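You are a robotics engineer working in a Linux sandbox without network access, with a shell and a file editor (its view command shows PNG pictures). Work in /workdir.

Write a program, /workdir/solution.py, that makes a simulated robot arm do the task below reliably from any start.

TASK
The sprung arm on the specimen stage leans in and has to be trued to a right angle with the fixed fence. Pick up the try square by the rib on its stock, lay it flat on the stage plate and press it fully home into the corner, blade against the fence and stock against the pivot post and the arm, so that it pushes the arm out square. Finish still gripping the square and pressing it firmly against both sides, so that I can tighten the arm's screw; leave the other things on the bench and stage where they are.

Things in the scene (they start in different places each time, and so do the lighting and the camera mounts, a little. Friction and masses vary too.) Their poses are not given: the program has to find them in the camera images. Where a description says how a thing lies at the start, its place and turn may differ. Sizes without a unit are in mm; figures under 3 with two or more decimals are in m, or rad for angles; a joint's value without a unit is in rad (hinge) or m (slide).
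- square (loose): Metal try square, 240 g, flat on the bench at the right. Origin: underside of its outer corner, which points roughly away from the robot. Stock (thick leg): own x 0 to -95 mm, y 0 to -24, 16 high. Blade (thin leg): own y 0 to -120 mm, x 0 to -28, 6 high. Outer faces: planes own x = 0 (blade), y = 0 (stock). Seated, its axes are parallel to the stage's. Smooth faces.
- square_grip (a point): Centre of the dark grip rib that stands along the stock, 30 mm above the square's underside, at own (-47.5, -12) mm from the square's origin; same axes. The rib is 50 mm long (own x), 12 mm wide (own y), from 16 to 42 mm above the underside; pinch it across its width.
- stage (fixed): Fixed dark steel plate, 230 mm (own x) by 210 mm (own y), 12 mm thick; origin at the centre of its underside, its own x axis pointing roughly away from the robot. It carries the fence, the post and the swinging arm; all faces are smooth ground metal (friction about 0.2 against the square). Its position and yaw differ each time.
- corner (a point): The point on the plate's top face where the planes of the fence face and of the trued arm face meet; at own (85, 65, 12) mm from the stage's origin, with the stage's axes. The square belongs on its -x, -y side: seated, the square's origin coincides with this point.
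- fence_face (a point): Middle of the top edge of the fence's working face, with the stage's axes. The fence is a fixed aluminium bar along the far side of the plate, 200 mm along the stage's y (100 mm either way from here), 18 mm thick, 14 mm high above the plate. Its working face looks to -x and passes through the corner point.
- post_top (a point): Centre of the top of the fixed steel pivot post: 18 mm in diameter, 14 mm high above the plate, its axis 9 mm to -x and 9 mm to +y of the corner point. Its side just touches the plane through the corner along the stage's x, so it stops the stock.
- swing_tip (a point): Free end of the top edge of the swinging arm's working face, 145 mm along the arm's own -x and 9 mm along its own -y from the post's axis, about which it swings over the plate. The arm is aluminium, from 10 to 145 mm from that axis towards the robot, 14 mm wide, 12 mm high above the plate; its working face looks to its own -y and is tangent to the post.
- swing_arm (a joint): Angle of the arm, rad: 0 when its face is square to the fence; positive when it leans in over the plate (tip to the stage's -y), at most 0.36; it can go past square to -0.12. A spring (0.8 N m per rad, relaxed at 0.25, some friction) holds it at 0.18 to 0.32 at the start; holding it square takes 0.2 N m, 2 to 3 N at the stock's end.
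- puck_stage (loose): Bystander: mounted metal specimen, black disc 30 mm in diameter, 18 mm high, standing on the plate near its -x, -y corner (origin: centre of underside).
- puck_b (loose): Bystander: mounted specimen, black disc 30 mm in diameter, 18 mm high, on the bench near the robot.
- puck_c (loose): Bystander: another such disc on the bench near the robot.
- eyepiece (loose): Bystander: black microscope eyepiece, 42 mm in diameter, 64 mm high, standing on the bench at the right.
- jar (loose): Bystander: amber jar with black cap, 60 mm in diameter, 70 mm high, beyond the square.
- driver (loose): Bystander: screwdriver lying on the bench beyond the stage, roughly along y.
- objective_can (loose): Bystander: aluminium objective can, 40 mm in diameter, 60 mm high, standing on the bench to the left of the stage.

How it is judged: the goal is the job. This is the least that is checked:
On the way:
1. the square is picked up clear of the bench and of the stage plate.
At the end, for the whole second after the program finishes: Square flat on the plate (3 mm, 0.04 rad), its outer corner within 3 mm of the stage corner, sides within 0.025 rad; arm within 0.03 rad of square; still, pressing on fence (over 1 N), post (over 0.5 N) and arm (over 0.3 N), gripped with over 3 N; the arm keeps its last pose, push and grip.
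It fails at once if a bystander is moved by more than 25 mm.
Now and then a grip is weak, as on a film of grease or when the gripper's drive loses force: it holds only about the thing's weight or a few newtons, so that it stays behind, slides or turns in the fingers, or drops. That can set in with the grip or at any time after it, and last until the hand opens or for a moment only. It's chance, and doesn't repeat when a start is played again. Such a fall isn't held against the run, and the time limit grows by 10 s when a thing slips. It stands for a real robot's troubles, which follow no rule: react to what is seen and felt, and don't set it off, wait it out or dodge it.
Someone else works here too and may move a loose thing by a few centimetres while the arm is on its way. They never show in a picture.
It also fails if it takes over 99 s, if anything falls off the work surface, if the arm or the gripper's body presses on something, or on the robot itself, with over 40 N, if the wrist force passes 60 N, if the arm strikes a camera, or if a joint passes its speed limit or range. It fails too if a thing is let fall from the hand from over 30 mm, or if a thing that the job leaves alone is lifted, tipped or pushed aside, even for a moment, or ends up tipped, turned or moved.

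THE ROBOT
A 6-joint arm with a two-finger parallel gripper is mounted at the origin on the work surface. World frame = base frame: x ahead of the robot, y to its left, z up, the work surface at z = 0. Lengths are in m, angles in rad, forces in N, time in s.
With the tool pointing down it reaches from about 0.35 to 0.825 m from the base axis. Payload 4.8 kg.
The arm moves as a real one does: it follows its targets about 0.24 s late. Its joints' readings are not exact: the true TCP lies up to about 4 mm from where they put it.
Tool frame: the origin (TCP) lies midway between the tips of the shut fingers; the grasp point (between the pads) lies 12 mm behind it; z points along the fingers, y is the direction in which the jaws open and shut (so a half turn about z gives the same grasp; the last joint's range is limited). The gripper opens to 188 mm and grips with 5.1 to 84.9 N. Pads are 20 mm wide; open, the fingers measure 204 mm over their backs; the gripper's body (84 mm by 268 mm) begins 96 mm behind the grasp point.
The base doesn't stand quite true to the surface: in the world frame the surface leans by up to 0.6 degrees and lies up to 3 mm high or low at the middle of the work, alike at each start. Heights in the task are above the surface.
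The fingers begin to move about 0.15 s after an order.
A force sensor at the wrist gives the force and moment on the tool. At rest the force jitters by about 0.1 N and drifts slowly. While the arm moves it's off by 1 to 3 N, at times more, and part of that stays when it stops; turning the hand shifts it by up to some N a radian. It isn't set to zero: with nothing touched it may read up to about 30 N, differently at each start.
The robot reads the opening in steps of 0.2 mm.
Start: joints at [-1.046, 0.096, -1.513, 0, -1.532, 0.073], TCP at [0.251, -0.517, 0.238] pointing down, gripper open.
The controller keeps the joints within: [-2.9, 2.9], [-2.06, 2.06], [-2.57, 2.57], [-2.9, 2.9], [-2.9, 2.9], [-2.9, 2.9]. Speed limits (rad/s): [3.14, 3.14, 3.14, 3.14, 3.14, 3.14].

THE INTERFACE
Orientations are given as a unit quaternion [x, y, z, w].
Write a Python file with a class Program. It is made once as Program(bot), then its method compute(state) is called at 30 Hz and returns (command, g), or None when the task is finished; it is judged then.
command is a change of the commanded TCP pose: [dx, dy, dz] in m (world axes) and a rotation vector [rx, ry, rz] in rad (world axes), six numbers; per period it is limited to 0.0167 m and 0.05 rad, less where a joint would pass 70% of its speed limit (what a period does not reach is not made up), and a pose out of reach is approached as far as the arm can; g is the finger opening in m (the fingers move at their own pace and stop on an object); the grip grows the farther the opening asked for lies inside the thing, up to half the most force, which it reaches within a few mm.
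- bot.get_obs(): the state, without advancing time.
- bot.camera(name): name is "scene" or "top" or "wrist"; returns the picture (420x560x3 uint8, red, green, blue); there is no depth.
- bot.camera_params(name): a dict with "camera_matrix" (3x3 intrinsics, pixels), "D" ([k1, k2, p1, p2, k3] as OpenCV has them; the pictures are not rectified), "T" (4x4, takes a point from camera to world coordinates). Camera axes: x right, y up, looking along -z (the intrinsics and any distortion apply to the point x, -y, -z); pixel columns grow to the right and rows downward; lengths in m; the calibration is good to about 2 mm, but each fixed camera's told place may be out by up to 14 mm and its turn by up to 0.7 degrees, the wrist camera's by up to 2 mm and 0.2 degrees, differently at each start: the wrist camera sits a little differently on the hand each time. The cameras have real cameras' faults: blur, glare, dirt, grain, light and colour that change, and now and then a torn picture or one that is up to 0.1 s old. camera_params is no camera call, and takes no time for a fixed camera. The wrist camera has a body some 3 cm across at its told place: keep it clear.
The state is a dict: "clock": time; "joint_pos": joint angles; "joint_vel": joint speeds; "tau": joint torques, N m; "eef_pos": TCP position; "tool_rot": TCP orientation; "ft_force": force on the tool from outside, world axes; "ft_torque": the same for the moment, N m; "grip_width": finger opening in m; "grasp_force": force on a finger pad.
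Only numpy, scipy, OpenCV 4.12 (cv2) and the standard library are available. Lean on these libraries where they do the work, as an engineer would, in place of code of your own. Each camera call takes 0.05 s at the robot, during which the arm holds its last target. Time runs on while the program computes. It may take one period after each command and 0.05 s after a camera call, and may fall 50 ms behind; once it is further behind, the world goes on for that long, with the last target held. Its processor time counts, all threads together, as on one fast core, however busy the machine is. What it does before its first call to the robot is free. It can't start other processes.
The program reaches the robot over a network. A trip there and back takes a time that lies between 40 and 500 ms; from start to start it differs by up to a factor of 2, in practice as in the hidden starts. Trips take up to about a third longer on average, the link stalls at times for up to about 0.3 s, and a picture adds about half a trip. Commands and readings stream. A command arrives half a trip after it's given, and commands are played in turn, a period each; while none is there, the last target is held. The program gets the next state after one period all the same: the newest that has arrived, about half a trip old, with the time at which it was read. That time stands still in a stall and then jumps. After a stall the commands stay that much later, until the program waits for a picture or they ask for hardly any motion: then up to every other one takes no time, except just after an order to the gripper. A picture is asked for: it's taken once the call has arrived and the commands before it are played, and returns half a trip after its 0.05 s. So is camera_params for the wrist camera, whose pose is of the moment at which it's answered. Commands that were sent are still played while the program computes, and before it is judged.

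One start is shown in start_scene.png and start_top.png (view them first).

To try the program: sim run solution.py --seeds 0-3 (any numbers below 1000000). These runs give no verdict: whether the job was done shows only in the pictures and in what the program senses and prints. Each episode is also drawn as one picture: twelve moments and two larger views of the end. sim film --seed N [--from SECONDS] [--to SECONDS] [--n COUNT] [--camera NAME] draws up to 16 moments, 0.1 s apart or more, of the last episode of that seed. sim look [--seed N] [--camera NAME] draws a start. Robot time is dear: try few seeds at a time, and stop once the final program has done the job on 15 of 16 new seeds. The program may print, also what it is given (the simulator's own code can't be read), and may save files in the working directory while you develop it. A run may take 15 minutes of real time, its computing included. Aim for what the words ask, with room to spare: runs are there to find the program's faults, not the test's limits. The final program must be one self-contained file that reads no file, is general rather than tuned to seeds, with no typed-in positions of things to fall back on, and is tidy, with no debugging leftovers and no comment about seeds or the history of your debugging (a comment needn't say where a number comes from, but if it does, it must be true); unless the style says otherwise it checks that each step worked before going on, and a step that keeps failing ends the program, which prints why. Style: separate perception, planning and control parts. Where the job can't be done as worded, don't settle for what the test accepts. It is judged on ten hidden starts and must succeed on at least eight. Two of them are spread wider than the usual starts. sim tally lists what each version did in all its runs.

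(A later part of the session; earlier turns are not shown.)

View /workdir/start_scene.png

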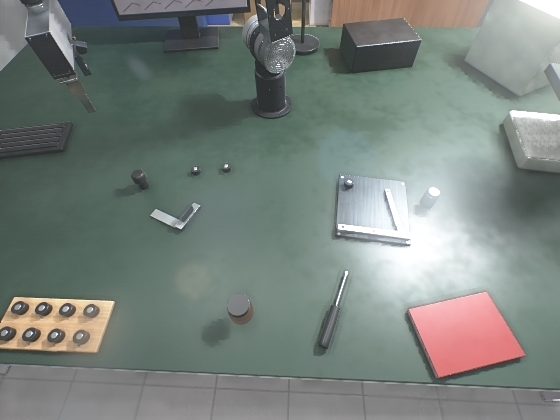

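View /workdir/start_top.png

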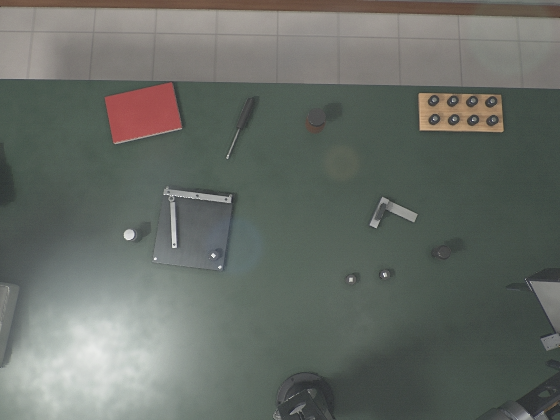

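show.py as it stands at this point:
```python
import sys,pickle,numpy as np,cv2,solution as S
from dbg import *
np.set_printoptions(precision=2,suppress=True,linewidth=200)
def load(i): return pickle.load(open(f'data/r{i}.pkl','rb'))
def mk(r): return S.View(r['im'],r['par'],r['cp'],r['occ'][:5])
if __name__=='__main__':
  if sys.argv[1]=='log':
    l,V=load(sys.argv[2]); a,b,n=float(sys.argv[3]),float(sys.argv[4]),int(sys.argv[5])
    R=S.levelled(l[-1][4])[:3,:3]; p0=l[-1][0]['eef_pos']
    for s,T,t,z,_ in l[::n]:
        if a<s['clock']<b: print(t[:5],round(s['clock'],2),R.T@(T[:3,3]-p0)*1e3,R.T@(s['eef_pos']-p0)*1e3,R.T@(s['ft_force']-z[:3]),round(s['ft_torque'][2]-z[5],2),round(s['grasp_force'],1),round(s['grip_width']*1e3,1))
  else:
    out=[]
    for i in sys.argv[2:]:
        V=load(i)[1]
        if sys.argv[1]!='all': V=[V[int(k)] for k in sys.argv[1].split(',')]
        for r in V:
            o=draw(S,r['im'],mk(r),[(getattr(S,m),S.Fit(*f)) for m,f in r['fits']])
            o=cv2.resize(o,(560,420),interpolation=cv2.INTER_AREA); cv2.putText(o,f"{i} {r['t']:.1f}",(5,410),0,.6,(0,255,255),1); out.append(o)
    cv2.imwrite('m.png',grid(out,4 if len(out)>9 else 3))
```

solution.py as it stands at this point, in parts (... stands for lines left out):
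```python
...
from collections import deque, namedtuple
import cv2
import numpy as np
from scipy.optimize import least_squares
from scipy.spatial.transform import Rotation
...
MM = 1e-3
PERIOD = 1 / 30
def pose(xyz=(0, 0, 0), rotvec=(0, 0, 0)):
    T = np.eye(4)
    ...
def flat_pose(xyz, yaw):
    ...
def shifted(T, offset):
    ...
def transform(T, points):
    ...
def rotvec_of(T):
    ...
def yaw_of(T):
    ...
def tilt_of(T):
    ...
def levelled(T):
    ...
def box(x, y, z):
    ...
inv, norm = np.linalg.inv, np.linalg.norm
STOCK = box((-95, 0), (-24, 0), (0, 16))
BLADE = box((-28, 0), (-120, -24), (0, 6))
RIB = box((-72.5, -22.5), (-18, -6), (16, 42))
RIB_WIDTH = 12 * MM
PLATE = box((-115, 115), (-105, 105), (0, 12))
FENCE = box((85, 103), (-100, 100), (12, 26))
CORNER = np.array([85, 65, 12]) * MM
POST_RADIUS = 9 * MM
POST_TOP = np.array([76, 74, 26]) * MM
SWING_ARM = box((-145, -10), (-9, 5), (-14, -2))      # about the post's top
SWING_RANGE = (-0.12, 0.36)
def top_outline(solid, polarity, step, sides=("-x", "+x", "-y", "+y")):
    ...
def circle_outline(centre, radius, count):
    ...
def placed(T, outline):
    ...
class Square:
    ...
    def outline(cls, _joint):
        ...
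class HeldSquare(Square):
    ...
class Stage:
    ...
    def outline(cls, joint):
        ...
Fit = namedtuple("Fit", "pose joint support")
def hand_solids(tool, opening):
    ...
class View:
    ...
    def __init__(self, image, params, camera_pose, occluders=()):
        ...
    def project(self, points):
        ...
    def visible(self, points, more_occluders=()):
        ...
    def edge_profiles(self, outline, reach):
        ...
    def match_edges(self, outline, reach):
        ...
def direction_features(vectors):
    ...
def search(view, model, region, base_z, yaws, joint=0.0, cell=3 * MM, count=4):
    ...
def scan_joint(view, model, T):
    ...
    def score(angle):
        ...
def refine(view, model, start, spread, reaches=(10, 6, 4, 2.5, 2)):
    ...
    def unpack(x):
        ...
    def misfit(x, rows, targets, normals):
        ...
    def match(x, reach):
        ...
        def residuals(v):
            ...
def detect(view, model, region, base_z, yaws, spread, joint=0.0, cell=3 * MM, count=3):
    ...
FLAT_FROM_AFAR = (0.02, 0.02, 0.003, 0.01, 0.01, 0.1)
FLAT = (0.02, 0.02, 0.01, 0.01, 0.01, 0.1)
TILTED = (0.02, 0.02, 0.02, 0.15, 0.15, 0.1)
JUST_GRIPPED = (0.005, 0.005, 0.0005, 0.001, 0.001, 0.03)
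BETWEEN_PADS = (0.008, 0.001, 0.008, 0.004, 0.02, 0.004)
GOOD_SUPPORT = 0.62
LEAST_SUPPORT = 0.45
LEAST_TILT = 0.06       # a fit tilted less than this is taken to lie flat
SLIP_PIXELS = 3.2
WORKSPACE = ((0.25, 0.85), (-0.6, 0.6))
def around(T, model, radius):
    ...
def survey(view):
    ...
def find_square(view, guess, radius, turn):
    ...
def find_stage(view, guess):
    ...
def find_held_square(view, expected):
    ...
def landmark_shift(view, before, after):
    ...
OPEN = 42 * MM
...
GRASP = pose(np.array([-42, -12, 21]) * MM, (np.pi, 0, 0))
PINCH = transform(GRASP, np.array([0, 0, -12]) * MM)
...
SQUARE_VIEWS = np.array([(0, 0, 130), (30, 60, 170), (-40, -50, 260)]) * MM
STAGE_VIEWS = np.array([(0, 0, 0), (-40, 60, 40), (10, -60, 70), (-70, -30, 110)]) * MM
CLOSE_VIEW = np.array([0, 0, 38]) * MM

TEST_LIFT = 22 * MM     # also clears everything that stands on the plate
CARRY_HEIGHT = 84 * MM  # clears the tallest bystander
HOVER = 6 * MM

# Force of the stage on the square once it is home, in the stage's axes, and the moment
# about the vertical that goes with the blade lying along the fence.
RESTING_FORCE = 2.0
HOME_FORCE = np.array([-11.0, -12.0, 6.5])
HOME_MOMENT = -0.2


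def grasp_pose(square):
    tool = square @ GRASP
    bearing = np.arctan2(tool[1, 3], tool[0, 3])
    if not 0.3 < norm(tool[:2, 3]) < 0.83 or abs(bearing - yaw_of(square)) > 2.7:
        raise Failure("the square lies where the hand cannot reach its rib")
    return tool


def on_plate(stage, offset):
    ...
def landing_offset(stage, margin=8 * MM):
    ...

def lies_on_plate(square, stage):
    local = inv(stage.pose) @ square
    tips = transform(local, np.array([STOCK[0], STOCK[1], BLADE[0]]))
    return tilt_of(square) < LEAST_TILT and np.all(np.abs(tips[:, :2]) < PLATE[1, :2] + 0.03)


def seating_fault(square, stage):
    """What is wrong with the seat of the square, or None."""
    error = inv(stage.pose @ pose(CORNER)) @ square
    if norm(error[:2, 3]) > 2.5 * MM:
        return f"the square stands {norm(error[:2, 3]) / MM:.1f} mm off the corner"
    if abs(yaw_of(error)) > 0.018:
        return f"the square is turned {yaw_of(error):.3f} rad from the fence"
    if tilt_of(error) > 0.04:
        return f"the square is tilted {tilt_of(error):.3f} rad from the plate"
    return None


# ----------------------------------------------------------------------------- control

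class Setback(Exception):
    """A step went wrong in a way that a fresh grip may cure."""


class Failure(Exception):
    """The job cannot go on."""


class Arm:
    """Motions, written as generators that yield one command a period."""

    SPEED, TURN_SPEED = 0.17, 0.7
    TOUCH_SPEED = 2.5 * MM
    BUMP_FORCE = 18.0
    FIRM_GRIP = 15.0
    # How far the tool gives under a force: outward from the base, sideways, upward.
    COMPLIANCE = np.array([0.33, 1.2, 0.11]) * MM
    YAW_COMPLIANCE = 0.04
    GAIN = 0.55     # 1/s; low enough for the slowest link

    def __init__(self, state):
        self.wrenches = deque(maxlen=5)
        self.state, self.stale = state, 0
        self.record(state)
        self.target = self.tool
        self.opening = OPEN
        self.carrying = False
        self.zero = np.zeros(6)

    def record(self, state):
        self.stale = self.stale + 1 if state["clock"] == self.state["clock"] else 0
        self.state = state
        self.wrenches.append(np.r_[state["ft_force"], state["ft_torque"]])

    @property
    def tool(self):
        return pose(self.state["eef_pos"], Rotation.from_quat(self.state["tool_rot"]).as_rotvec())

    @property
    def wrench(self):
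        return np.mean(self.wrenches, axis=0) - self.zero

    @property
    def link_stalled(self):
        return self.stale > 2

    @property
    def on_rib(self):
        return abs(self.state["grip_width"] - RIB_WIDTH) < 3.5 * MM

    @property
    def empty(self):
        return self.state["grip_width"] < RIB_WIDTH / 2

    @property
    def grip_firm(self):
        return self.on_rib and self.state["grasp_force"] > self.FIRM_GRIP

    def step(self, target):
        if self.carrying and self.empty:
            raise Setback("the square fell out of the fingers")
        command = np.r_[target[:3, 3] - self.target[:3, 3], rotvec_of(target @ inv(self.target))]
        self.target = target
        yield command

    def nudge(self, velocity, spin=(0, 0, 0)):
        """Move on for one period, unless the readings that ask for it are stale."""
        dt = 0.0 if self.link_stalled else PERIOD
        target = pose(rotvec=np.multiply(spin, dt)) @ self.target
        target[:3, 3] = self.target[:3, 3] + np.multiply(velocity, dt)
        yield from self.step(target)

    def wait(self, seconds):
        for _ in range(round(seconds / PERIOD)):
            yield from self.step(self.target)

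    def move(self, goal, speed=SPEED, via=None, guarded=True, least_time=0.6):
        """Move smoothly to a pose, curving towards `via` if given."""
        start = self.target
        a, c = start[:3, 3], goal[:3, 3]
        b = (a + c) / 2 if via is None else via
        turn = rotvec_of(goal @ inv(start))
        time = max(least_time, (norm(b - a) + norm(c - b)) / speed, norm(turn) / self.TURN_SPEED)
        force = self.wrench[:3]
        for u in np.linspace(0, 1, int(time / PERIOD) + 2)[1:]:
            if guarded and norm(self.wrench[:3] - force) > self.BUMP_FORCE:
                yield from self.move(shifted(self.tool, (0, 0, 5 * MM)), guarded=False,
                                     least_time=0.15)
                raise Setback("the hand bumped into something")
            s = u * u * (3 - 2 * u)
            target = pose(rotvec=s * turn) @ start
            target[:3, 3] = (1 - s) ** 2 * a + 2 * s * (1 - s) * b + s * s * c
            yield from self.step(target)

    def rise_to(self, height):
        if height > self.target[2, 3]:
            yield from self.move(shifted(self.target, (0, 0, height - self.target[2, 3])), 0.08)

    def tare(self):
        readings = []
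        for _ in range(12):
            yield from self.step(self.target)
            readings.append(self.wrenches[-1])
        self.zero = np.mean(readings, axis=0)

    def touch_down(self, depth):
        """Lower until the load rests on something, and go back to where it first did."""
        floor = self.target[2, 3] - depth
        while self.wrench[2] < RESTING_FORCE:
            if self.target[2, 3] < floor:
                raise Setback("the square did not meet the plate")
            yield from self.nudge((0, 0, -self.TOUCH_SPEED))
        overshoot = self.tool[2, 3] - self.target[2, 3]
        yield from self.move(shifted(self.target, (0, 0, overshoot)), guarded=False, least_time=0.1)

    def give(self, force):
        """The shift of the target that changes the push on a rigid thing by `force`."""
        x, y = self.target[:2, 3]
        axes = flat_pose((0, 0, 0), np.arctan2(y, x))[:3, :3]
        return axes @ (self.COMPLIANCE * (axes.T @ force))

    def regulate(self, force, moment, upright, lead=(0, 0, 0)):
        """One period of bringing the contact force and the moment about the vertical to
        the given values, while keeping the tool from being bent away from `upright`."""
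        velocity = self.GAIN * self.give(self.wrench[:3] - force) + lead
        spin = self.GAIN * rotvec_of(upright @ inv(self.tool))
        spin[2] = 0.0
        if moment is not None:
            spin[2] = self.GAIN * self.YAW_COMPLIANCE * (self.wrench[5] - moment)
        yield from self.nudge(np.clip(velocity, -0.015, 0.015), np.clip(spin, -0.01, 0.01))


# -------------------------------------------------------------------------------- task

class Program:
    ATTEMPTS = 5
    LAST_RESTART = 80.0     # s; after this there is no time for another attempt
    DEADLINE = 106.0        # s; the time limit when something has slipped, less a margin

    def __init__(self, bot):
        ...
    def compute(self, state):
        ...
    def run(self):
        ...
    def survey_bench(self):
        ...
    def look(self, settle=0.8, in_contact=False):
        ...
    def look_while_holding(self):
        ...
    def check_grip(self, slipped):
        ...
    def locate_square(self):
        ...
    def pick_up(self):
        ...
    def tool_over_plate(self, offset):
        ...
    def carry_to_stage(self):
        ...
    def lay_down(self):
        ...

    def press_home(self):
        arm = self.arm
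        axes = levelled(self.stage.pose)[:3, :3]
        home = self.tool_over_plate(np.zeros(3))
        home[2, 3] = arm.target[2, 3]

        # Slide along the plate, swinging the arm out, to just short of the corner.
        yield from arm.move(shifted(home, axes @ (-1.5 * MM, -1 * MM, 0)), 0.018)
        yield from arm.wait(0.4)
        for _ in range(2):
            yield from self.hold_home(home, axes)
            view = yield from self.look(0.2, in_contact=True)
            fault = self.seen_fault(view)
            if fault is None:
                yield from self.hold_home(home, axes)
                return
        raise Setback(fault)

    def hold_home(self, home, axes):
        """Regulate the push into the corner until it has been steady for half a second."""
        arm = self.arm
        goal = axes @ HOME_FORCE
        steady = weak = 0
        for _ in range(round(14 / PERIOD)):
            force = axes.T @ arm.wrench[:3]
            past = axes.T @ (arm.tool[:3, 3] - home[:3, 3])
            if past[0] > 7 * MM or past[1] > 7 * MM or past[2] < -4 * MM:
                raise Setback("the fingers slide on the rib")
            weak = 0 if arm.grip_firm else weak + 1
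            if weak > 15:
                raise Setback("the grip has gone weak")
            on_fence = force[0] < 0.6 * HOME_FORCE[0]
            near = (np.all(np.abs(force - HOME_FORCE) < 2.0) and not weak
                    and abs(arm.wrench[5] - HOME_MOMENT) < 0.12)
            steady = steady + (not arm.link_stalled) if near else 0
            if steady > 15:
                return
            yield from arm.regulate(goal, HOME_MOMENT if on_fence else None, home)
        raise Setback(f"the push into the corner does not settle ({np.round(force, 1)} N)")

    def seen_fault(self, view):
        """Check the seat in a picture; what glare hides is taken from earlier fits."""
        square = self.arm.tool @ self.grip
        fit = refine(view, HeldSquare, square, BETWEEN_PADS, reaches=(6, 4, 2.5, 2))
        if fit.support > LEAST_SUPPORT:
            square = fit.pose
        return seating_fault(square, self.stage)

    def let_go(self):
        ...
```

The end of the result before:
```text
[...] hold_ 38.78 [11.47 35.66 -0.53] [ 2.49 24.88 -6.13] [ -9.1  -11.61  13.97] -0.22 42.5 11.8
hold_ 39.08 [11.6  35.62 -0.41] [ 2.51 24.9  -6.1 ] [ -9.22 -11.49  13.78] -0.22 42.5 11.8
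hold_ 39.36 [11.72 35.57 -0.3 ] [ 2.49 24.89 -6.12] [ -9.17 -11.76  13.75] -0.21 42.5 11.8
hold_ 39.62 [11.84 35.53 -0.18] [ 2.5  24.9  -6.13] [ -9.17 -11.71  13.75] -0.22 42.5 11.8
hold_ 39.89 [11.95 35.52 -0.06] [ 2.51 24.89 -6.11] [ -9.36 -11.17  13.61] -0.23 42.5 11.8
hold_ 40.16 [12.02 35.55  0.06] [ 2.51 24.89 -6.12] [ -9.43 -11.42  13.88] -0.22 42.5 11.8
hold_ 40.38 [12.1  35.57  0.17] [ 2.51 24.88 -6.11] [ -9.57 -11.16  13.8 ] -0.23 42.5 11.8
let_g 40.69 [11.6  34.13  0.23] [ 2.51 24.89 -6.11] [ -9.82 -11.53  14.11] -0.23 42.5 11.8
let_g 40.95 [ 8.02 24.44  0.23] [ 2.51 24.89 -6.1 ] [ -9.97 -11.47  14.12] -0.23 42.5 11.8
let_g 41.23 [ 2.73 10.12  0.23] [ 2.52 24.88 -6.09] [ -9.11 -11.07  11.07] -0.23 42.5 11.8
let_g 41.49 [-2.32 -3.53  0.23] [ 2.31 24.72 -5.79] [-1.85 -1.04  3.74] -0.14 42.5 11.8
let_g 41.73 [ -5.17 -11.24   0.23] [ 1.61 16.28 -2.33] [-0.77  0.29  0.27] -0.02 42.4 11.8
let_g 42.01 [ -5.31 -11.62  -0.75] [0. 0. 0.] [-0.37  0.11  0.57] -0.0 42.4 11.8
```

```bash
cd /workdir; python3 - <<'E'
from show import *
from solution import *
l,V=load('3807_977'); R=levelled(l[-1][4])[:3,:3]
l=[x for x in l if x[0]['clock']>21]
def go(l,R,z,n):
  s0,T0=l[0][:2]; M0=pose(s0['eef_pos'],Rotation.from_quat(s0['tool_rot']).as_rotvec()); print(s0['joint_pos'],s0['eef_pos'])
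  for x in l[::n]:
    s,T=x[:2]; M=pose(s['eef_pos'],Rotation.from_quat(s['tool_rot']).as_rotvec())
    print(round(s['clock'],1),'tt',(R.T@rotvec_of(T@inv(T0))*1e3).round(0),'mt',(R.T@rotvec_of(M@inv(M0))*1e3).round(0),'F',(R.T@(s['ft_force']-z[:3])).round(1),'tau',(s['tau']-s0['tau']).round(1),'q',((s['joint_pos']-s0['joint_pos'])*1e3).round(1))
go(l,R,l[-1][3],18)
l,P,w0,R=pickle.load(open('data/b.pkl','rb')); go([x for x in l if x[2] and x[2]!='yaw'],R,w0,36)
E
```

```text
[ 0.32  0.26 -1.71  0.   -1.18  0.56] [0.58 0.15 0.04]
21.0 tt [-0. -0. -0.] mt [-0. -0.  0.] F [0.1 0.1 0.1] tau [0. 0. 0. 0. 0. 0.] q [0. 0. 0. 0. 0. 0.]
21.6 tt [-0. -0. -0.] mt [ 0. -0. -0.] F [-0.2  0.1 -0.1] tau [-0.   1.4 -0.5  0.1  0.   0. ] q [-0.   0.  -0.1  0.   0.2 -0. ]
22.2 tt [-0. -0. -0.] mt [-0.  0. -0.] F [ 0.5 -0.2  0.5] tau [-0.1 -0.  -0.   0.1 -0.   0. ] q [-0.   1.6 -1.3  0.   2.9 -0. ]
22.8 tt [-0. -0. -0.] mt [-0.  0. -0.] F [ 0.4 -0.1  0.2] tau [-0.2 -0.1 -0.   0.1 -0.   0. ] q [-0.   3.2 -2.6  0.   5.7 -0. ]
23.4 tt [-0. -0. -0.] mt [-0.  0. -0.] F [0.  0.1 0.4] tau [-0.2 -0.1 -0.   0.2 -0.   0. ] q [-0.   4.7 -3.8  0.   8.4 -0. ]
24.0 tt [-0. -0. -0.] mt [ 1. -0. -2.] F [-0.1  0.1  2.2] tau [-0.3  0.6 -0.7 -0.3  0.1 -0.1] q [ 0.   6.  -4.6  0.5 11.   1.4]
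24.6 tt [-0. -0. -0.] mt [ 0.  0. -2.] F [-0.1  0.8 10.4] tau [-0.5  2.8 -3.6 -0.6 -0.2 -0.3] q [ 0.1  6.5 -4.3  0.3 11.   1.6]
25.2 tt [-0. -0. -0.] mt [-9.  1. -2.] F [-1.  -3.3 16. ] tau [ 2.   7.7  4.7 -0.4 -0.7  0. ] q [ 4.8 11.8  1.2 -7.3  4.6  9.2]
25.8 tt [-0. -0. -0.] mt [-9.  1.  2.] F [-0.6 -4.1 15.6] tau [ 2.   6.7  4.6 -0.4 -0.8  0. ] q [18.8 30.4 23.8 -7.9  0.8 20.3]
26.4 tt [-0. -0. -0.] mt [-11.   1.   5.] F [-0.7 -5.3 15.3] tau [ 2.9  6.3  5.   0.1 -0.5  0.1] q [33.2 50.7 48.4 -9.5 -5.  31.5]
27.0 tt [ 3. -0. -0.] mt [-12.   1.   5.] F [-1.  -6.3 16.1] tau [ 3.1  6.2  5.2  0.2 -0.3  0.1] q [38.9 58.9 58.5 -9.9 -7.5 37.2]
27.6 tt [ 7. -1. -0.] mt [-12.   1.   6.] F [-1.8 -5.7 15.5] tau [-0.   5.6  5.9  1.3  0.2 -0.2] q [39.  59.8 59.7 -9.6 -7.6 36.4]
28.2 tt [10. -1. -0.] mt [-10.   2.   8.] F [-0.4 -5.5 13.7] tau [-2.5  4.8  6.3  1.9  0.7 -0.2] q [38.9 60.6 60.8 -8.3 -7.4 33.6]
28.8 tt [13. -2. -0.] mt [-8.  3. 10.] F [ 0.4 -5.2 12.7] tau [-4.7  4.2  6.7  1.9  1.3 -0.2] q [38.9 61.6 62.3 -5.2 -7.3 31.1]
29.4 tt [15. -3. -0.] mt [-5.  4. 10.] F [-1.1 -5.5 12.8] tau [-6.7  4.1  7.2  1.7  1.7 -0.2] q [39.  63.  64.2 -2.4 -7.2 29.6]
30.0 tt [17. -4. -0.] mt [-3.  4.  9.] F [-2.8 -5.9 12.8] tau [-7.5  4.1  7.7  1.4  2.  -0.3] q [39.  64.2 66.  -0.5 -7.  30. ]
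30.6 tt [18. -6. -0.] mt [-2.  4.  6.] F [-3.4 -5.3 12.8] tau [-7.1  3.9  8.1  1.3  2.3 -0.3] q [39.1 65.4 67.5  0.5 -6.7 33.3]
31.2 tt [18. -7. -0.] mt [-1.  4.  2.] F [-3.8 -5.2 12.5] tau [-5.9  3.6  8.3  1.2  2.4 -0.1] q [39.1 66.2 68.6  0.9 -6.2 37.1]
31.8 tt [19. -8. -0.] mt [-2.  4.  1.] F [-5.8 -6.4 14. ] tau [-4.   4.1  9.1  1.   2.7 -0. ] q [39.1 67.1 69.7  1.  -6.9 37.8]
32.4 tt [ 19. -10.   2.] mt [-2.  5. -0.] F [-8.6 -7.7 15.9] tau [-1.4  4.5 10.1  0.9  3.   0. ] q [39.2 67.8 70.6  1.1 -7.7 39. ]
33.0 tt [ 20. -11.   4.] mt [-2.  5. -0.] F [-9.2 -8.1 15.8] tau [ 1.3  3.4 10.3  0.7  3.4 -0.1] q [39.2 67.9 70.7  1.1 -7.8 39. ]
33.6 tt [ 20. -13.   7.] mt [-2.  4.  0.] F [-6.6 -7.  13.9] tau [ 2.1  0.9  9.7  0.6  3.9 -0.2] q [40.1 68.  70.8  0.9 -7.1 39.3]
34.2 tt [ 21. -14.   8.] mt [-1.  3.  2.] F [-6.1 -7.  13.6] tau [ 2.3 -0.6  9.7  0.4  3.7 -0.4] q [41.5 68.  70.8  0.9 -5.6 39.4]
34.8 tt [ 21. -15.   8.] mt [-1.  2.  3.] F [-5.4 -7.7 12. ] tau [ 2.9  0.8 10.7  0.3  3.7 -0.3] q [42.3 68.  70.9  0.8 -5.  39.5]
35.4 tt [ 21. -15.   8.] mt [-1.  2.  3.] F [-6.  -9.5  9.8] tau [ 3.8  3.8 12.5  0.1  3.7 -0.1] q [42.5 68.2 71.1  0.5 -5.2 39.7]
36.0 tt [ 22. -16.   9.] mt [-2.  3.  2.] F [ -8.8 -11.2  14. ] tau [ 3.7  2.9 12.8  0.   3.9 -0.1] q [42.5 69.  72.1  0.4 -6.2 39.9]
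36.6 tt [ 22. -17.  10.] mt [-2.  3.  3.] F [ -9.2 -11.7  13.7] tau [ 3.2  1.9 12.9 -0.   4.1 -0.3] q [42.6 69.1 72.2  0.4 -6.3 39.9]
37.2 tt [ 23. -18.  11.] mt [-2.  3.  3.] F [ -9.2 -11.4  13.7] tau [ 2.6 -0.4 12.2 -0.1  4.4 -0.5] q [42.5 69.1 72.2  0.4 -6.3 39.4]
37.8 tt [ 23. -19.  11.] mt [-2.  3.  4.] F [ -9.3 -11.6  13.5] tau [ 2.1 -2.8 11.5 -0.2  4.7 -0.5] q [42.5 69.1 72.2  0.4 -6.3 38.6]
38.4 tt [ 24. -20.  11.] mt [-2.  3.  4.] F [ -9.2 -11.6  14. ] tau [ 1.6 -5.1 10.8 -0.2  5.  -0.5] q [42.5 69.1 72.2  0.4 -6.3 38.1]
39.0 tt [ 24. -21.  11.] mt [-1.  3.  4.] F [ -9.1 -11.6  13.6] tau [ 1.  -7.6 10.1 -0.3  5.3 -0.6] q [42.5 69.1 72.2  0.5 -6.3 38. ]
39.6 tt [ 24. -22.  11.] mt [-2.  3.  4.] F [ -9.2 -11.7  13.8] tau [  0.6 -10.    9.3  -0.4   5.6  -0.5] q [42.5 69.1 72.2  0.4 -6.3 38. ]
40.2 tt [ 25. -23.  11.] mt [-2.  3.  4.] F [ -9.7 -11.2  13.8] tau [  0.2 -12.4   8.5  -0.3   5.9  -0.5] q [42.6 69.1 72.2  0.3 -6.3 38. ]
40.8 tt [ 22. -21.   9.] mt [-2.  3.  5.] F [ -9.8 -11.4  13.9] tau [  0.2 -14.9   7.8  -0.4   6.2  -0.5] q [42.6 69.1 72.2  0.3 -6.3 38. ]
41.4 tt [ 6. -6.  2.] mt [ 5. -1.  5.] F [-2.6 -4.6  4.8] tau [ -7.  -24.7   0.4  -0.8   2.2  -0.6] q [40.7 62.8 64.7  3.7  2.1 34.7]
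42.0 tt [-0. -0. -0.] mt [ 8. -7.  0.] F [-0.4  0.1  0.6] tau [ -8.5 -24.6   0.1  -2.   -1.5  -0.3] q [ 9.8 16.  19.4  2.8  6.7  8.4]
[ 0.56  0.34 -1.62  0.   -1.19  0.29] [0.55 0.3  0.04]
20.7 tt [ 0. -0.  0.] mt [ 0. -0. -0.] F [-0.1 -0.1  0.3] tau [0. 0. 0. 0. 0. 0.] q [0. 0. 0. 0. 0. 0.]
21.9 tt [ 0. -0.  0.] mt [-1. -0.  0.] F [0.1 0.4 0.8] tau [-0.  -0.  -0.  -0.2  0.  -0. ] q [ 0.   0.8 -0.6 -0.7  1.4  0. ]
23.1 tt [ 0. -0.  0.] mt [-1. -1. -0.] F [-0.   0.9  4.4] tau [-0.2  2.  -1.6  0.1  0.1 -0. ] q [ 0.1  1.6 -1.  -0.9  3.   0.8]
24.2 tt [ 0. -0.  0.] mt [-1. -0. -0.] F [ 0.1  1.1 10.6] tau [-0.5  5.3 -4.3  0.3  0.1 -0. ] q [ 0.2  1.8 -0.9 -1.1  2.8  1. ]
25.5 tt [ 0. -0.  0.] mt [-1. -0. -0.] F [-0.   1.  10.5] tau [-0.5  5.3 -4.3  0.3  0.1 -0. ] q [ 0.2  1.8 -0.9 -1.1  2.8  1.1]
26.6 tt [ 0. -0.  0.] mt [-11.   2.  -1.] F [-0.7 -2.7 16.3] tau [10.4  8.1  3.9  1.3 -1.   0.3] q [  6.8   7.3   5.1 -10.9  -2.6  11.4]
27.9 tt [ 0. -0.  0.] mt [-11.   2.  -1.] F [ 0.3 -1.8 11.7] tau [ 9.9  5.7  5.6  1.3 -1.4  0.3] q [ 22.6  16.5  16.7 -10.6  -5.8  27.1]
29.1 tt [ 0. -0.  0.] mt [-12.   4.   3.] F [ 0.1 -2.5  8.1] tau [10.6  3.8  7.7  1.9 -1.3  0.3] q [ 39.3  27.   29.8 -10.7 -10.5  40.6]
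30.2 tt [ 0. -0.  0.] mt [ 0.  0. -0.] F [-0.3 -1.8  0.5] tau [ 9.9 -1.3 12.3  0.5 -0.9  0.4] q [ 56.   35.4  46.2   0.4 -10.6  56.1]
31.4 tt [ 0. -0.  0.] mt [-1. -0.  1.] F [-0.4 -1.6  0.6] tau [ 5.9 -1.3 12.1  0.3 -1.4  0.1] q [ 56.   38.6  49.4  -0.7 -10.6  55.5]
32.7 tt [ 0. -0.  0.] mt [-0. -0.  0.] F [-0.3 -1.1  0.9] tau [ 0.6 -1.4 11.9  0.4 -0.9  0. ] q [ 55.   41.8  52.8  -0.5 -11.   55. ]
33.9 tt [ 0. -0.  0.] mt [-1.  1. -2.] F [-2.7 -1.5  1.3] tau [ 0.6 -1.5 13.1 -0.  -0.5 -0. ] q [ 54.1  44.9  55.6  -0.4 -11.7  56.6]
35.1 tt [ 0. -0.  0.] mt [-1.  3. -1.] F [-6.3 -1.8  2.3] tau [ 0.1 -1.7 14.7 -0.2  0.6 -0.1] q [ 53.9  48.1  58.4  -0.  -13.9  55.4]
36.2 tt [ 0. -0.  0.] mt [-2.  6. -1.] F [-9.  -1.6  4.4] tau [-0.4 -1.  15.1 -0.2  1.3 -0.1] q [ 53.7  50.3  61.1   0.2 -16.7  54.9]
37.4 tt [ 0. -0.  0.] mt [-2.  6. -1.] F [-9.1 -1.3  4.5] tau [-0.4 -1.  15.1 -0.2  1.3 -0.1] q [ 53.7  50.3  61.1   0.2 -16.7  54.9]
38.6 tt [ 0. -0.  0.] mt [-2.  6. -1.] F [-9.  -1.5  4.6] tau [ 1.2  0.2 16.  -0.2  1.2  0.1] q [ 53.7  50.3  61.1   0.2 -16.7  55. ]
39.9 tt [ 0. -0.  0.] mt [-2.  7. -2.] F [-9.7 -1.8  4.9] tau [ 4.  -0.9 15.4 -0.2  1.6  0.3] q [ 53.7  51.3  62.4   0.2 -18.2  55.7]
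41.0 tt [ 0. -0.  0.] mt [-2.  7. -3.] F [-10.6  -1.9   5.4] tau [ 6.9 -0.9 15.7 -0.2  1.7  0.3] q [ 53.7  52.   63.3   0.2 -19.2  56.2]
42.2 tt [ 0. -0.  0.] mt [-3.  8. -2.] F [-10.4  -3.5   5.3] tau [ 9.  -1.1 16.  -0.2  1.9  0.3] q [ 54.   52.7  64.2  -0.2 -20.2  56.6]
43.5 tt [ 0. -0.  0.] mt [-5.  8. -3.] F [-10.8  -4.8   5.1] tau [10.  -1.3 16.4  0.3  2.   0.3] q [ 54.9  53.4  65.1  -1.7 -21.1  58.1]
44.6 tt [ 0. -0.  0.] mt [-5.  8. -3.] F [-10.6  -5.4   4.9] tau [10.2 -1.3 16.6  0.4  1.9  0.3] q [ 56.5  54.2  66.1  -2.2 -21.6  59.8]
45.9 tt [ 0. -0.  0.] mt [-5.  9. -2.] F [-10.1  -5.2   4. ] tau [10.3 -1.6 16.6  0.4  2.   0.3] q [ 58.2  55.   67.2  -2.2 -21.9  61.4]
47.0 tt [ 0. -0.  0.] mt [-5.  9. -2.] F [-10.   -5.6   4.2] tau [10.4 -1.7 16.6  0.4  2.   0.3] q [ 59.9  55.8  68.2  -2.2 -22.2  63.1]
48.2 tt [ 0. -0.  0.] mt [-6.  9. -2.] F [-9.8 -5.8  4.6] tau [10.6 -1.7 16.8  0.6  2.1  0.3] q [ 61.3  56.6  69.2  -2.6 -22.7  64.6]
49.5 tt [ 0. -0.  0.] mt [-8.  9. -2.] F [-10.1  -7.5   4.8] tau [11.6 -1.7 17.1  1.   2.3  0.3] q [ 62.4  57.4  70.1  -4.5 -23.7  66.4]
50.6 tt [ 0. -0.  0.] mt [-11.   9.  -2.] F [-10.6  -7.9   5. ] tau [11.8 -1.9 17.5  1.   2.5  0.3] q [ 64.   58.2  70.9  -7.3 -24.8  68.8]
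51.9 tt [ 0. -0.  0.] mt [-14.   9.  -2.] F [-11.4  -8.1   4.8] tau [11.9 -2.1 17.9  1.   2.7  0.3] q [ 65.7  59.1  71.8 -10.3 -25.9  71.6]
53.0 tt [ 0. -0.  0.] mt [-15.   9.  -3.] F [-11.5  -9.3   4.8] tau [12.7 -2.1 18.2  1.3  2.9  0.3] q [ 66.5  59.8  72.5 -11.7 -26.8  73.5]
54.3 tt [ 0. -0.  0.] mt [-15.   9.  -3.] F [-11.4  -9.4   4.9] tau [12.7 -2.1 18.2  1.3  2.9  0.3] q [ 66.5  59.8  72.5 -11.7 -26.8  73.5]
```

```bash
cd /workdir; python3 - <<'E'
s=open('solution.py').read()
def rep(a,b):
    global s
    assert a in s,a
    s=s.replace(a,b)
def between(a,b,new):
    global s
    i=s.index(a); j=s.index(b,i); s=s[:i]+new+s[j:]
between("# Force of the stage on","def grasp_pose",'''# Force of the stage on the square once it is home, in the stage's axes, and the moment
# about the vertical that goes with the blade lying along the fence.
HOME_FORCE = np.array([-13.0, -15.0, 8.0])
HOME_MOMENT = -0.3
MOST_FRICTION = 0.28
MOST_ARM_FORCE = 3.0
LEAST_PRESS = 3.5


''')
rep('''def seating_fault(''','''def pressed_home(force, moment):
    """Whether plate, fence and post all bear load, whatever friction and the arm take."""
    along_x, along_y, down = -force[0], -force[1], force[2]
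    on_fence = along_x - MOST_FRICTION * (along_y + down)
    on_post = along_y - MOST_FRICTION * (along_x + down) - MOST_ARM_FORCE
    return min(on_fence, on_post, down) > LEAST_PRESS and abs(moment - HOME_MOMENT) < 0.18


def seating_fault(''')
between("    # How far the tool gives","\n    def __init__(self, state)",'''    TOUCH_FORCE = 2.0
    # How far the tool gives, per N along x, y and z and per N m about z. Sideways it is
    # mostly the wrist that gives, so the tool also leans, by LEAN per N.
    COMPLIANCE = np.array([0.85, 0.85, 0.3]) * MM
    YAW_COMPLIANCE = 0.04
    LEAN = 0.0016
    GAIN = 0.55     # 1/s; low enough for the slowest link
''')
rep("RESTING_FORCE","self.TOUCH_FORCE")
between("    def nudge(","    def wait(",'''    def nudge(self, shift, turn=(0, 0, 0)):
        target = pose(rotvec=turn) @ self.target
        target[:3, 3] = self.target[:3, 3] + shift
        yield from self.step(target)

''')
rep("yield from self.nudge((0, 0, -self.TOUCH_SPEED))","yield from self.nudge((0, 0, -self.TOUCH_SPEED * self.fresh_period))")
rep('''    def link_stalled(self):
        return self.stale > 2
''','''    def fresh_period(self):
        """The time for which feedback may act: none while the link stalls."""
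        return 0.0 if self.stale > 2 else PERIOD
''')
between("    def give(","# -------------------------------------------------------------------------------- task",'''    def slide(self, goal, speed, down_force):
        """Move level to above `goal` while keeping the load on its support."""
        shift = (goal[:3, 3] - self.target[:3, 3]) * (1, 1, 0)
        turn = rotvec_of(goal @ inv(self.target))
        for part in np.diff(smooth_steps(norm(shift) / speed)):
            excess = self.wrench[2] - down_force
            lift = self.GAIN * self.fresh_period * self.COMPLIANCE[2] * excess
            yield from self.nudge(part * shift + (0, 0, lift), part * turn)

    def push(self, force, moment=0.0):
        """Add to the push on a rigid thing, leaning the target so the tool stays upright."""
        turn = self.LEAN * np.cross(force, (0, 0, 1)) + (0, 0, self.YAW_COMPLIANCE * moment)
        yield from self.nudge(self.COMPLIANCE * force, turn)

    def regulate(self, force, moment):
        """One period of bringing the force on the tool, and the moment if given, to a goal."""
        excess = np.clip(self.wrench[:3] - force, -10, 10)
        twist = 0.0 if moment is None else np.clip(self.wrench[5] - moment, -0.3, 0.3)
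        share = self.GAIN * self.fresh_period
        yield from self.push(share * excess, share * twist)


''')
rep('''class Arm:
''','''def smooth_steps(seconds):
    """Progress from 0 to 1, one value a period, starting and ending at rest."""
    u = np.linspace(0, 1, int(seconds / PERIOD) + 2)
    return u * u * (3 - 2 * u)


class Arm:
''')
rep("for u in np.linspace(0, 1, int(time / PERIOD) + 2)[1:]:","for s in smooth_steps(time)[1:]:")
rep("            s = u * u * (3 - 2 * u)\n","")
between("        # Slide along the plate, swinging","        for _ in range(2):",'''        yield from arm.slide(home, 0.018, HOME_FORCE[2])
        for part in np.diff(smooth_steps(1.2)):
            yield from arm.push(-0.7 * part * (axes @ HOME_FORCE) * (1, 1, 0))
        yield from arm.wait(0.5)
''')
between("    def hold_home(","    def seen_fault",'''    def hold_home(self, home, axes):
        """Regulate the push into the corner until it holds by itself."""
        arm = self.arm
        steady = weak = 0.0
        for _ in range(round(12 / PERIOD)):
            force, moment = axes.T @ arm.wrench[:3], arm.wrench[5]
            past = axes.T @ (arm.tool[:3, 3] - home[:3, 3])
            if max(past[:2]) > 7 * MM or past[2] < -4 * MM:
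                raise Setback("the fingers slide on the rib")
            weak = 0.0 if arm.grip_firm else weak + arm.fresh_period
            if weak > 0.4:
                raise Setback("the grip has gone weak")
            steady = steady + arm.fresh_period if pressed_home(force, moment) and not weak else 0.0
            if steady > 1.0:
                return
            if steady > 0.6:
                yield from arm.wait(PERIOD)
            else:
                on_fence = force[0] < HOME_FORCE[0] / 2
                yield from arm.regulate(axes @ HOME_FORCE, HOME_MOMENT if on_fence else None)
        raise Setback(f"the push into the corner does not settle ({np.round(force, 1)} N)")

''')
rep('''    DEADLINE = 106.0        # s; the time limit when something has slipped, less a margin
''','')
open('solution.py','w').write(s)
E
cat solution.py hook.py | sed 's/STOP=97/STOP=70/' > dev.py; sim run dev.py --seeds 2,4; python3 show.py log 3807_977 22 50 8
```

```text
seed 2: ran (36.47 s, 1.67 s of it while the program computed)
  peaks (forces smoothed over 0.04 s; joint_speed as a share of its limit): {'wrist_N': 24.02, 'joint_speed': 0.14}; upsets: ['square was moved 19 mm at 3.8 s']
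  printed:
      0.0 top stage [551.5 142.6   0.6] [ 0.001 -0.001 -0.244] j0.258 s0.92
      0.0 top sq [ 648.1 -238.3    0.5] [-0.006 -0.    -0.368] j0.000 s0.85
      5.5 find_square [ 652.9 -246.7    8.2] [ 0.    0.   -0.37] j0.000 s0.99
      8.1 find_square [ 653.  -246.4    7.7] [ 0.     0.    -0.372] j0.000 s0.91
      13.2 find_held_square [0.2 0.1 0.6] [-0.    -0.005  0.001] j0.000 s1.00
           shift 0.6px grip 42.4
      17.6 find_held_square [ 0.1 -0.2  0.5] [ 0.    -0.015  0.002] j0.000 s0.80
           shift 1.0px grip 42.4
      17.6 find_stage [538.7 141.2   4.1] [ 0.001 -0.002 -0.245] j0.266 s0.96
      20.4 find_held_square [ 0.2 -0.2  0.3] [-0.    -0.007  0.   ] j0.000 s0.99
           shift 0.7px grip 42.4
      33.8 seat [-0.3  0.3  1.1] [-0.002  0.     0.003] j0.266 s0.96
    The square is home and held: the arm's screw can be tightened.
      end 3807_977 [-12.3083 -14.2968  10.2855] -0.29 grip 42.5 tilt [-0.001   0.0062] held [-0.2  0.8  0.3]
seed 4: ran (36.28 s, 1.77 s of it while the program computed)
  peaks (forces smoothed over 0.04 s; joint_speed as a share of its limit): {'wrist_N': 24.33, 'joint_speed': 0.3}
  printed:
      0.0 top stage [507.1 206.3  -0.8] [-0.001  0.001 -0.195] j0.249 s0.93
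      0.0 top sq [ 508.6 -196.1   -0.2] [-0.003  0.001  0.574] j0.000 s0.85
      5.4 find_square [ 523.7 -199.     6.9] [0.    0.    0.587] j0.000 s0.98
      7.9 find_square [ 523.8 -198.9    6.3] [0.    0.    0.584] j0.000 s0.94
      13.0 find_held_square [-0.1  0.1 -0.7] [-0.     0.005 -0.   ] j0.000 s0.96
           shift 0.9px grip 42.4
      17.6 find_held_square [-0.2  0.6  0.7] [-0.     0.001  0.001] j0.000 s0.85
           shift 1.4px grip 42.4
      17.6 find_stage [519.  207.5   1.7] [-0.006 -0.001 -0.182] j0.246 s0.96
      20.5 find_held_square [-0.2  0.7  0.5] [0.    0.005 0.001] j0.000 s0.90
           shift 1.4px grip 42.4
      33.6 seat [0.  0.7 3.5] [0.008 0.01  0.002] j0.246 s0.92
    The square is home and held: the arm's screw can be tightened.
      end 3650_702 [-13.1367 -14.1279  10.5614] -0.29 grip 42.5 tilt [0.0002 0.0063] held [-0.3  0.8 -0.2]
seed 2 drawn, picture: /workdir/pics/film_10_2.png
seed 4 drawn, picture: /workdir/pics/film_10_4.png
2 run
lay_d 22.15 [ -7.94 -36.65   2.36] [ -7.96 -36.67   3.77] [ 0.15 -0.17  0.47] -0.0 42.4 11.8
lay_d 22.42 [ -7.94 -36.65   1.69] [ -7.95 -36.65   3.12] [ 0.3  -0.09  0.36] -0.0 42.4 11.8
lay_d 22.71 [ -7.94 -36.65   1.03] [ -7.96 -36.67   2.38] [-0.06 -0.28  0.41] -0.0 42.4 11.8
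lay_d 22.96 [ -7.94 -36.65   0.36] [ -7.96 -36.67   1.76] [-0.33 -0.19  0.03] 0.0 42.4 11.8
lay_d 23.23 [ -7.94 -36.65  -0.31] [ -7.97 -36.66   1.05] [ 0.17 -0.01  0.57] -0.0 42.4 11.8
lay_d 23.5 [ -7.94 -36.65  -0.97] [ -7.97 -36.66   0.41] [-0.34 -0.27  0.86] -0.0 42.4 11.8
lay_d 23.76 [ -7.94 -36.65  -1.64] [ -7.89 -36.62   0.14] [-0.45  0.22  2.56] -0.01 42.4 11.8
press 24.02 [ -7.85 -36.22   0.06] [ -7.85 -36.62   0.09] [-0.81  0.52  6.3 ] -0.01 42.4 11.8
press 24.3 [ -7.16 -33.15   0.06] [ -7.88 -36.63   0.06] [-0.44  0.76 10.31] -0.01 42.4 11.8
press 24.55 [ -5.99 -27.88   0.16] [ -7.88 -36.63   0.04] [-0.19  0.69 10.15] -0.01 42.4 11.8
press 24.81 [ -4.53 -21.35   0.35] [ -7.91 -36.62   0.01] [ 0.67 -1.55 14.75] -0.01 42.4 11.8
press 25.06 [ -3.   -14.47   0.7 ] [ -6.81 -35.03   0.06] [-1.9  -3.2  15.78] 0.0 42.4 11.8
press 25.36 [-1.59 -8.17  1.02] [ -4.71 -28.65   0.06] [-0.76 -3.28 14.12] 0.01 42.4 11.8
press 25.63 [-0.52 -3.37  1.29] [ -3.63 -23.48   0.06] [-0.3  -3.91 14.17] 0.05 42.4 11.8
press 25.9 [ 0.01 -0.99  1.54] [ -2.41 -17.6    0.04] [-0.02 -4.47 13.02] 0.08 42.4 11.8
press 26.17 [ 0.58 -0.25  1.6 ] [ -1.36 -12.42   0.03] [-0.08 -4.87 12.12] 0.1 42.5 11.8
press 26.37 [2.52 1.99 1.6 ] [-0.82 -9.82  0.04] [-0.81 -4.84 11.51] 0.12 42.5 11.8
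press 26.7 [4.99 4.83 1.6 ] [-0.48 -8.06  0.02] [-1.84 -5.47 11.93] 0.02 42.4 11.8
press 26.95 [7.04 7.21 1.6 ] [-0.29 -7.53  0.01] [-2.88 -5.76 12.92] -0.02 42.4 11.8
press 27.24 [7.77 8.04 1.6 ] [-0.02 -6.9   0.01] [-7.02 -7.76 16.23] -0.03 42.4 11.8
press 27.51 [7.77 8.04 1.6 ] [-0.01 -5.64 -0.02] [-10.81  -9.03  19.73] -0.04 42.4 11.8
hold_ 27.76 [7.8  8.21 1.71] [ 0.01 -4.38 -0.04] [-12.51  -9.53  21.71] -0.02 42.4 11.8
hold_ 28.02 [7.85 8.85 2.15] [-0.   -3.64 -0.08] [-12.85  -9.95  22.18] -0.02 42.4 11.8
hold_ 28.3 [7.86 9.47 2.59] [-0.   -3.29 -0.08] [-12.78  -9.92  21.55] -0.01 42.4 11.8
hold_ 28.57 [ 7.93 10.12  3.03] [-0.02 -2.07 -0.1 ] [-11.4   -9.61  19.61] -0.01 42.4 11.8
hold_ 28.82 [ 8.16 10.83  3.47] [-0.02 -1.14 -0.13] [-10.38  -8.93  18.1 ] -0.01 42.4 11.8
hold_ 29.1 [ 8.5  11.61  3.89] [-0.04 -0.23 -0.13] [-9.68 -8.68 16.32] -0.0 42.4 11.8
hold_ 29.37 [ 8.89 12.34  4.24] [-0.01 -0.15 -0.1 ] [-10.37  -9.56  15.75] -0.01 42.4 11.8
hold_ 29.63 [ 9.17 12.99  4.58] [-0.02 -0.14 -0.1 ] [-11.59 -10.35  15.42] -0.04 42.5 11.8
hold_ 29.9 [ 9.31 13.53  4.91] [-0.01 -0.11 -0.08] [-12.6  -11.35  15.64] -0.11 42.5 11.8
hold_ 30.15 [ 9.31 13.95  5.25] [-0.   -0.09 -0.08] [-13.51 -11.96  15.67] -0.16 42.5 11.8
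hold_ 30.41 [ 9.21 14.29  5.59] [-0.01 -0.08 -0.08] [-14.4  -12.67  15.58] -0.22 42.5 11.8
hold_ 30.63 [ 9.05 14.57  5.91] [ 0.   -0.07 -0.07] [-14.89 -13.1   14.78] -0.25 42.5 11.8
hold_ 30.94 [ 8.94 14.68  6.05] [ 0.   -0.07 -0.07] [-14.51 -13.32  14.3 ] -0.28 42.5 11.8
hold_ 31.23 [ 8.74 14.88  6.32] [ 0.01 -0.07 -0.06] [-14.5  -13.55  13.72] -0.3 42.5 11.8
hold_ 31.48 [ 8.53 15.06  6.57] [-0.   -0.06 -0.06] [-14.7  -13.65  13.28] -0.3 42.5 11.8
hold_ 31.76 [ 8.32 15.22  6.81] [ 0.02 -0.05 -0.04] [-14.54 -13.85  13.21] -0.3 42.5 11.8
hold_ 32.02 [ 8.13 15.34  7.04] [-0.01 -0.03 -0.06] [-14.56 -14.11  13.04] -0.3 42.5 11.8
hold_ 32.3 [ 7.94 15.43  7.26] [ 0.01 -0.03 -0.03] [-14.34 -14.64  12.84] -0.3 42.5 11.8
hold_ 32.56 [ 7.79 15.48  7.46] [ 0.01 -0.03 -0.03] [-13.46 -14.39  11.87] -0.31 42.5 11.8
hold_ 32.83 [ 7.76 15.52  7.55] [-0.   -0.03 -0.04] [-13.   -14.63  11.43] -0.29 42.5 11.8
hold_ 33.09 [ 7.76 15.52  7.55] [-0.01 -0.03 -0.03] [-12.49 -14.26  10.7 ] -0.3 42.5 11.8
hold_ 33.87 [ 7.78 15.54  7.57] [ 0.   -0.01 -0.01] [-12.17 -14.13  10.41] -0.29 42.5 11.8
hold_ 34.13 [ 7.87 15.62  7.68] [-0.   -0.   -0.02] [-12.17 -14.45  10.45] -0.28 42.5 11.8
hold_ 34.4 [ 7.97 15.7   7.79] [-0.01  0.   -0.  ] [-12.25 -14.2   10.37] -0.29 42.5 11.8
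hold_ 34.67 [ 7.97 15.7   7.79] [ 0.   -0.   -0.01] [-12.23 -14.25  10.34] -0.29 42.5 11.8
```

View /workdir/pics/film_10_4.png

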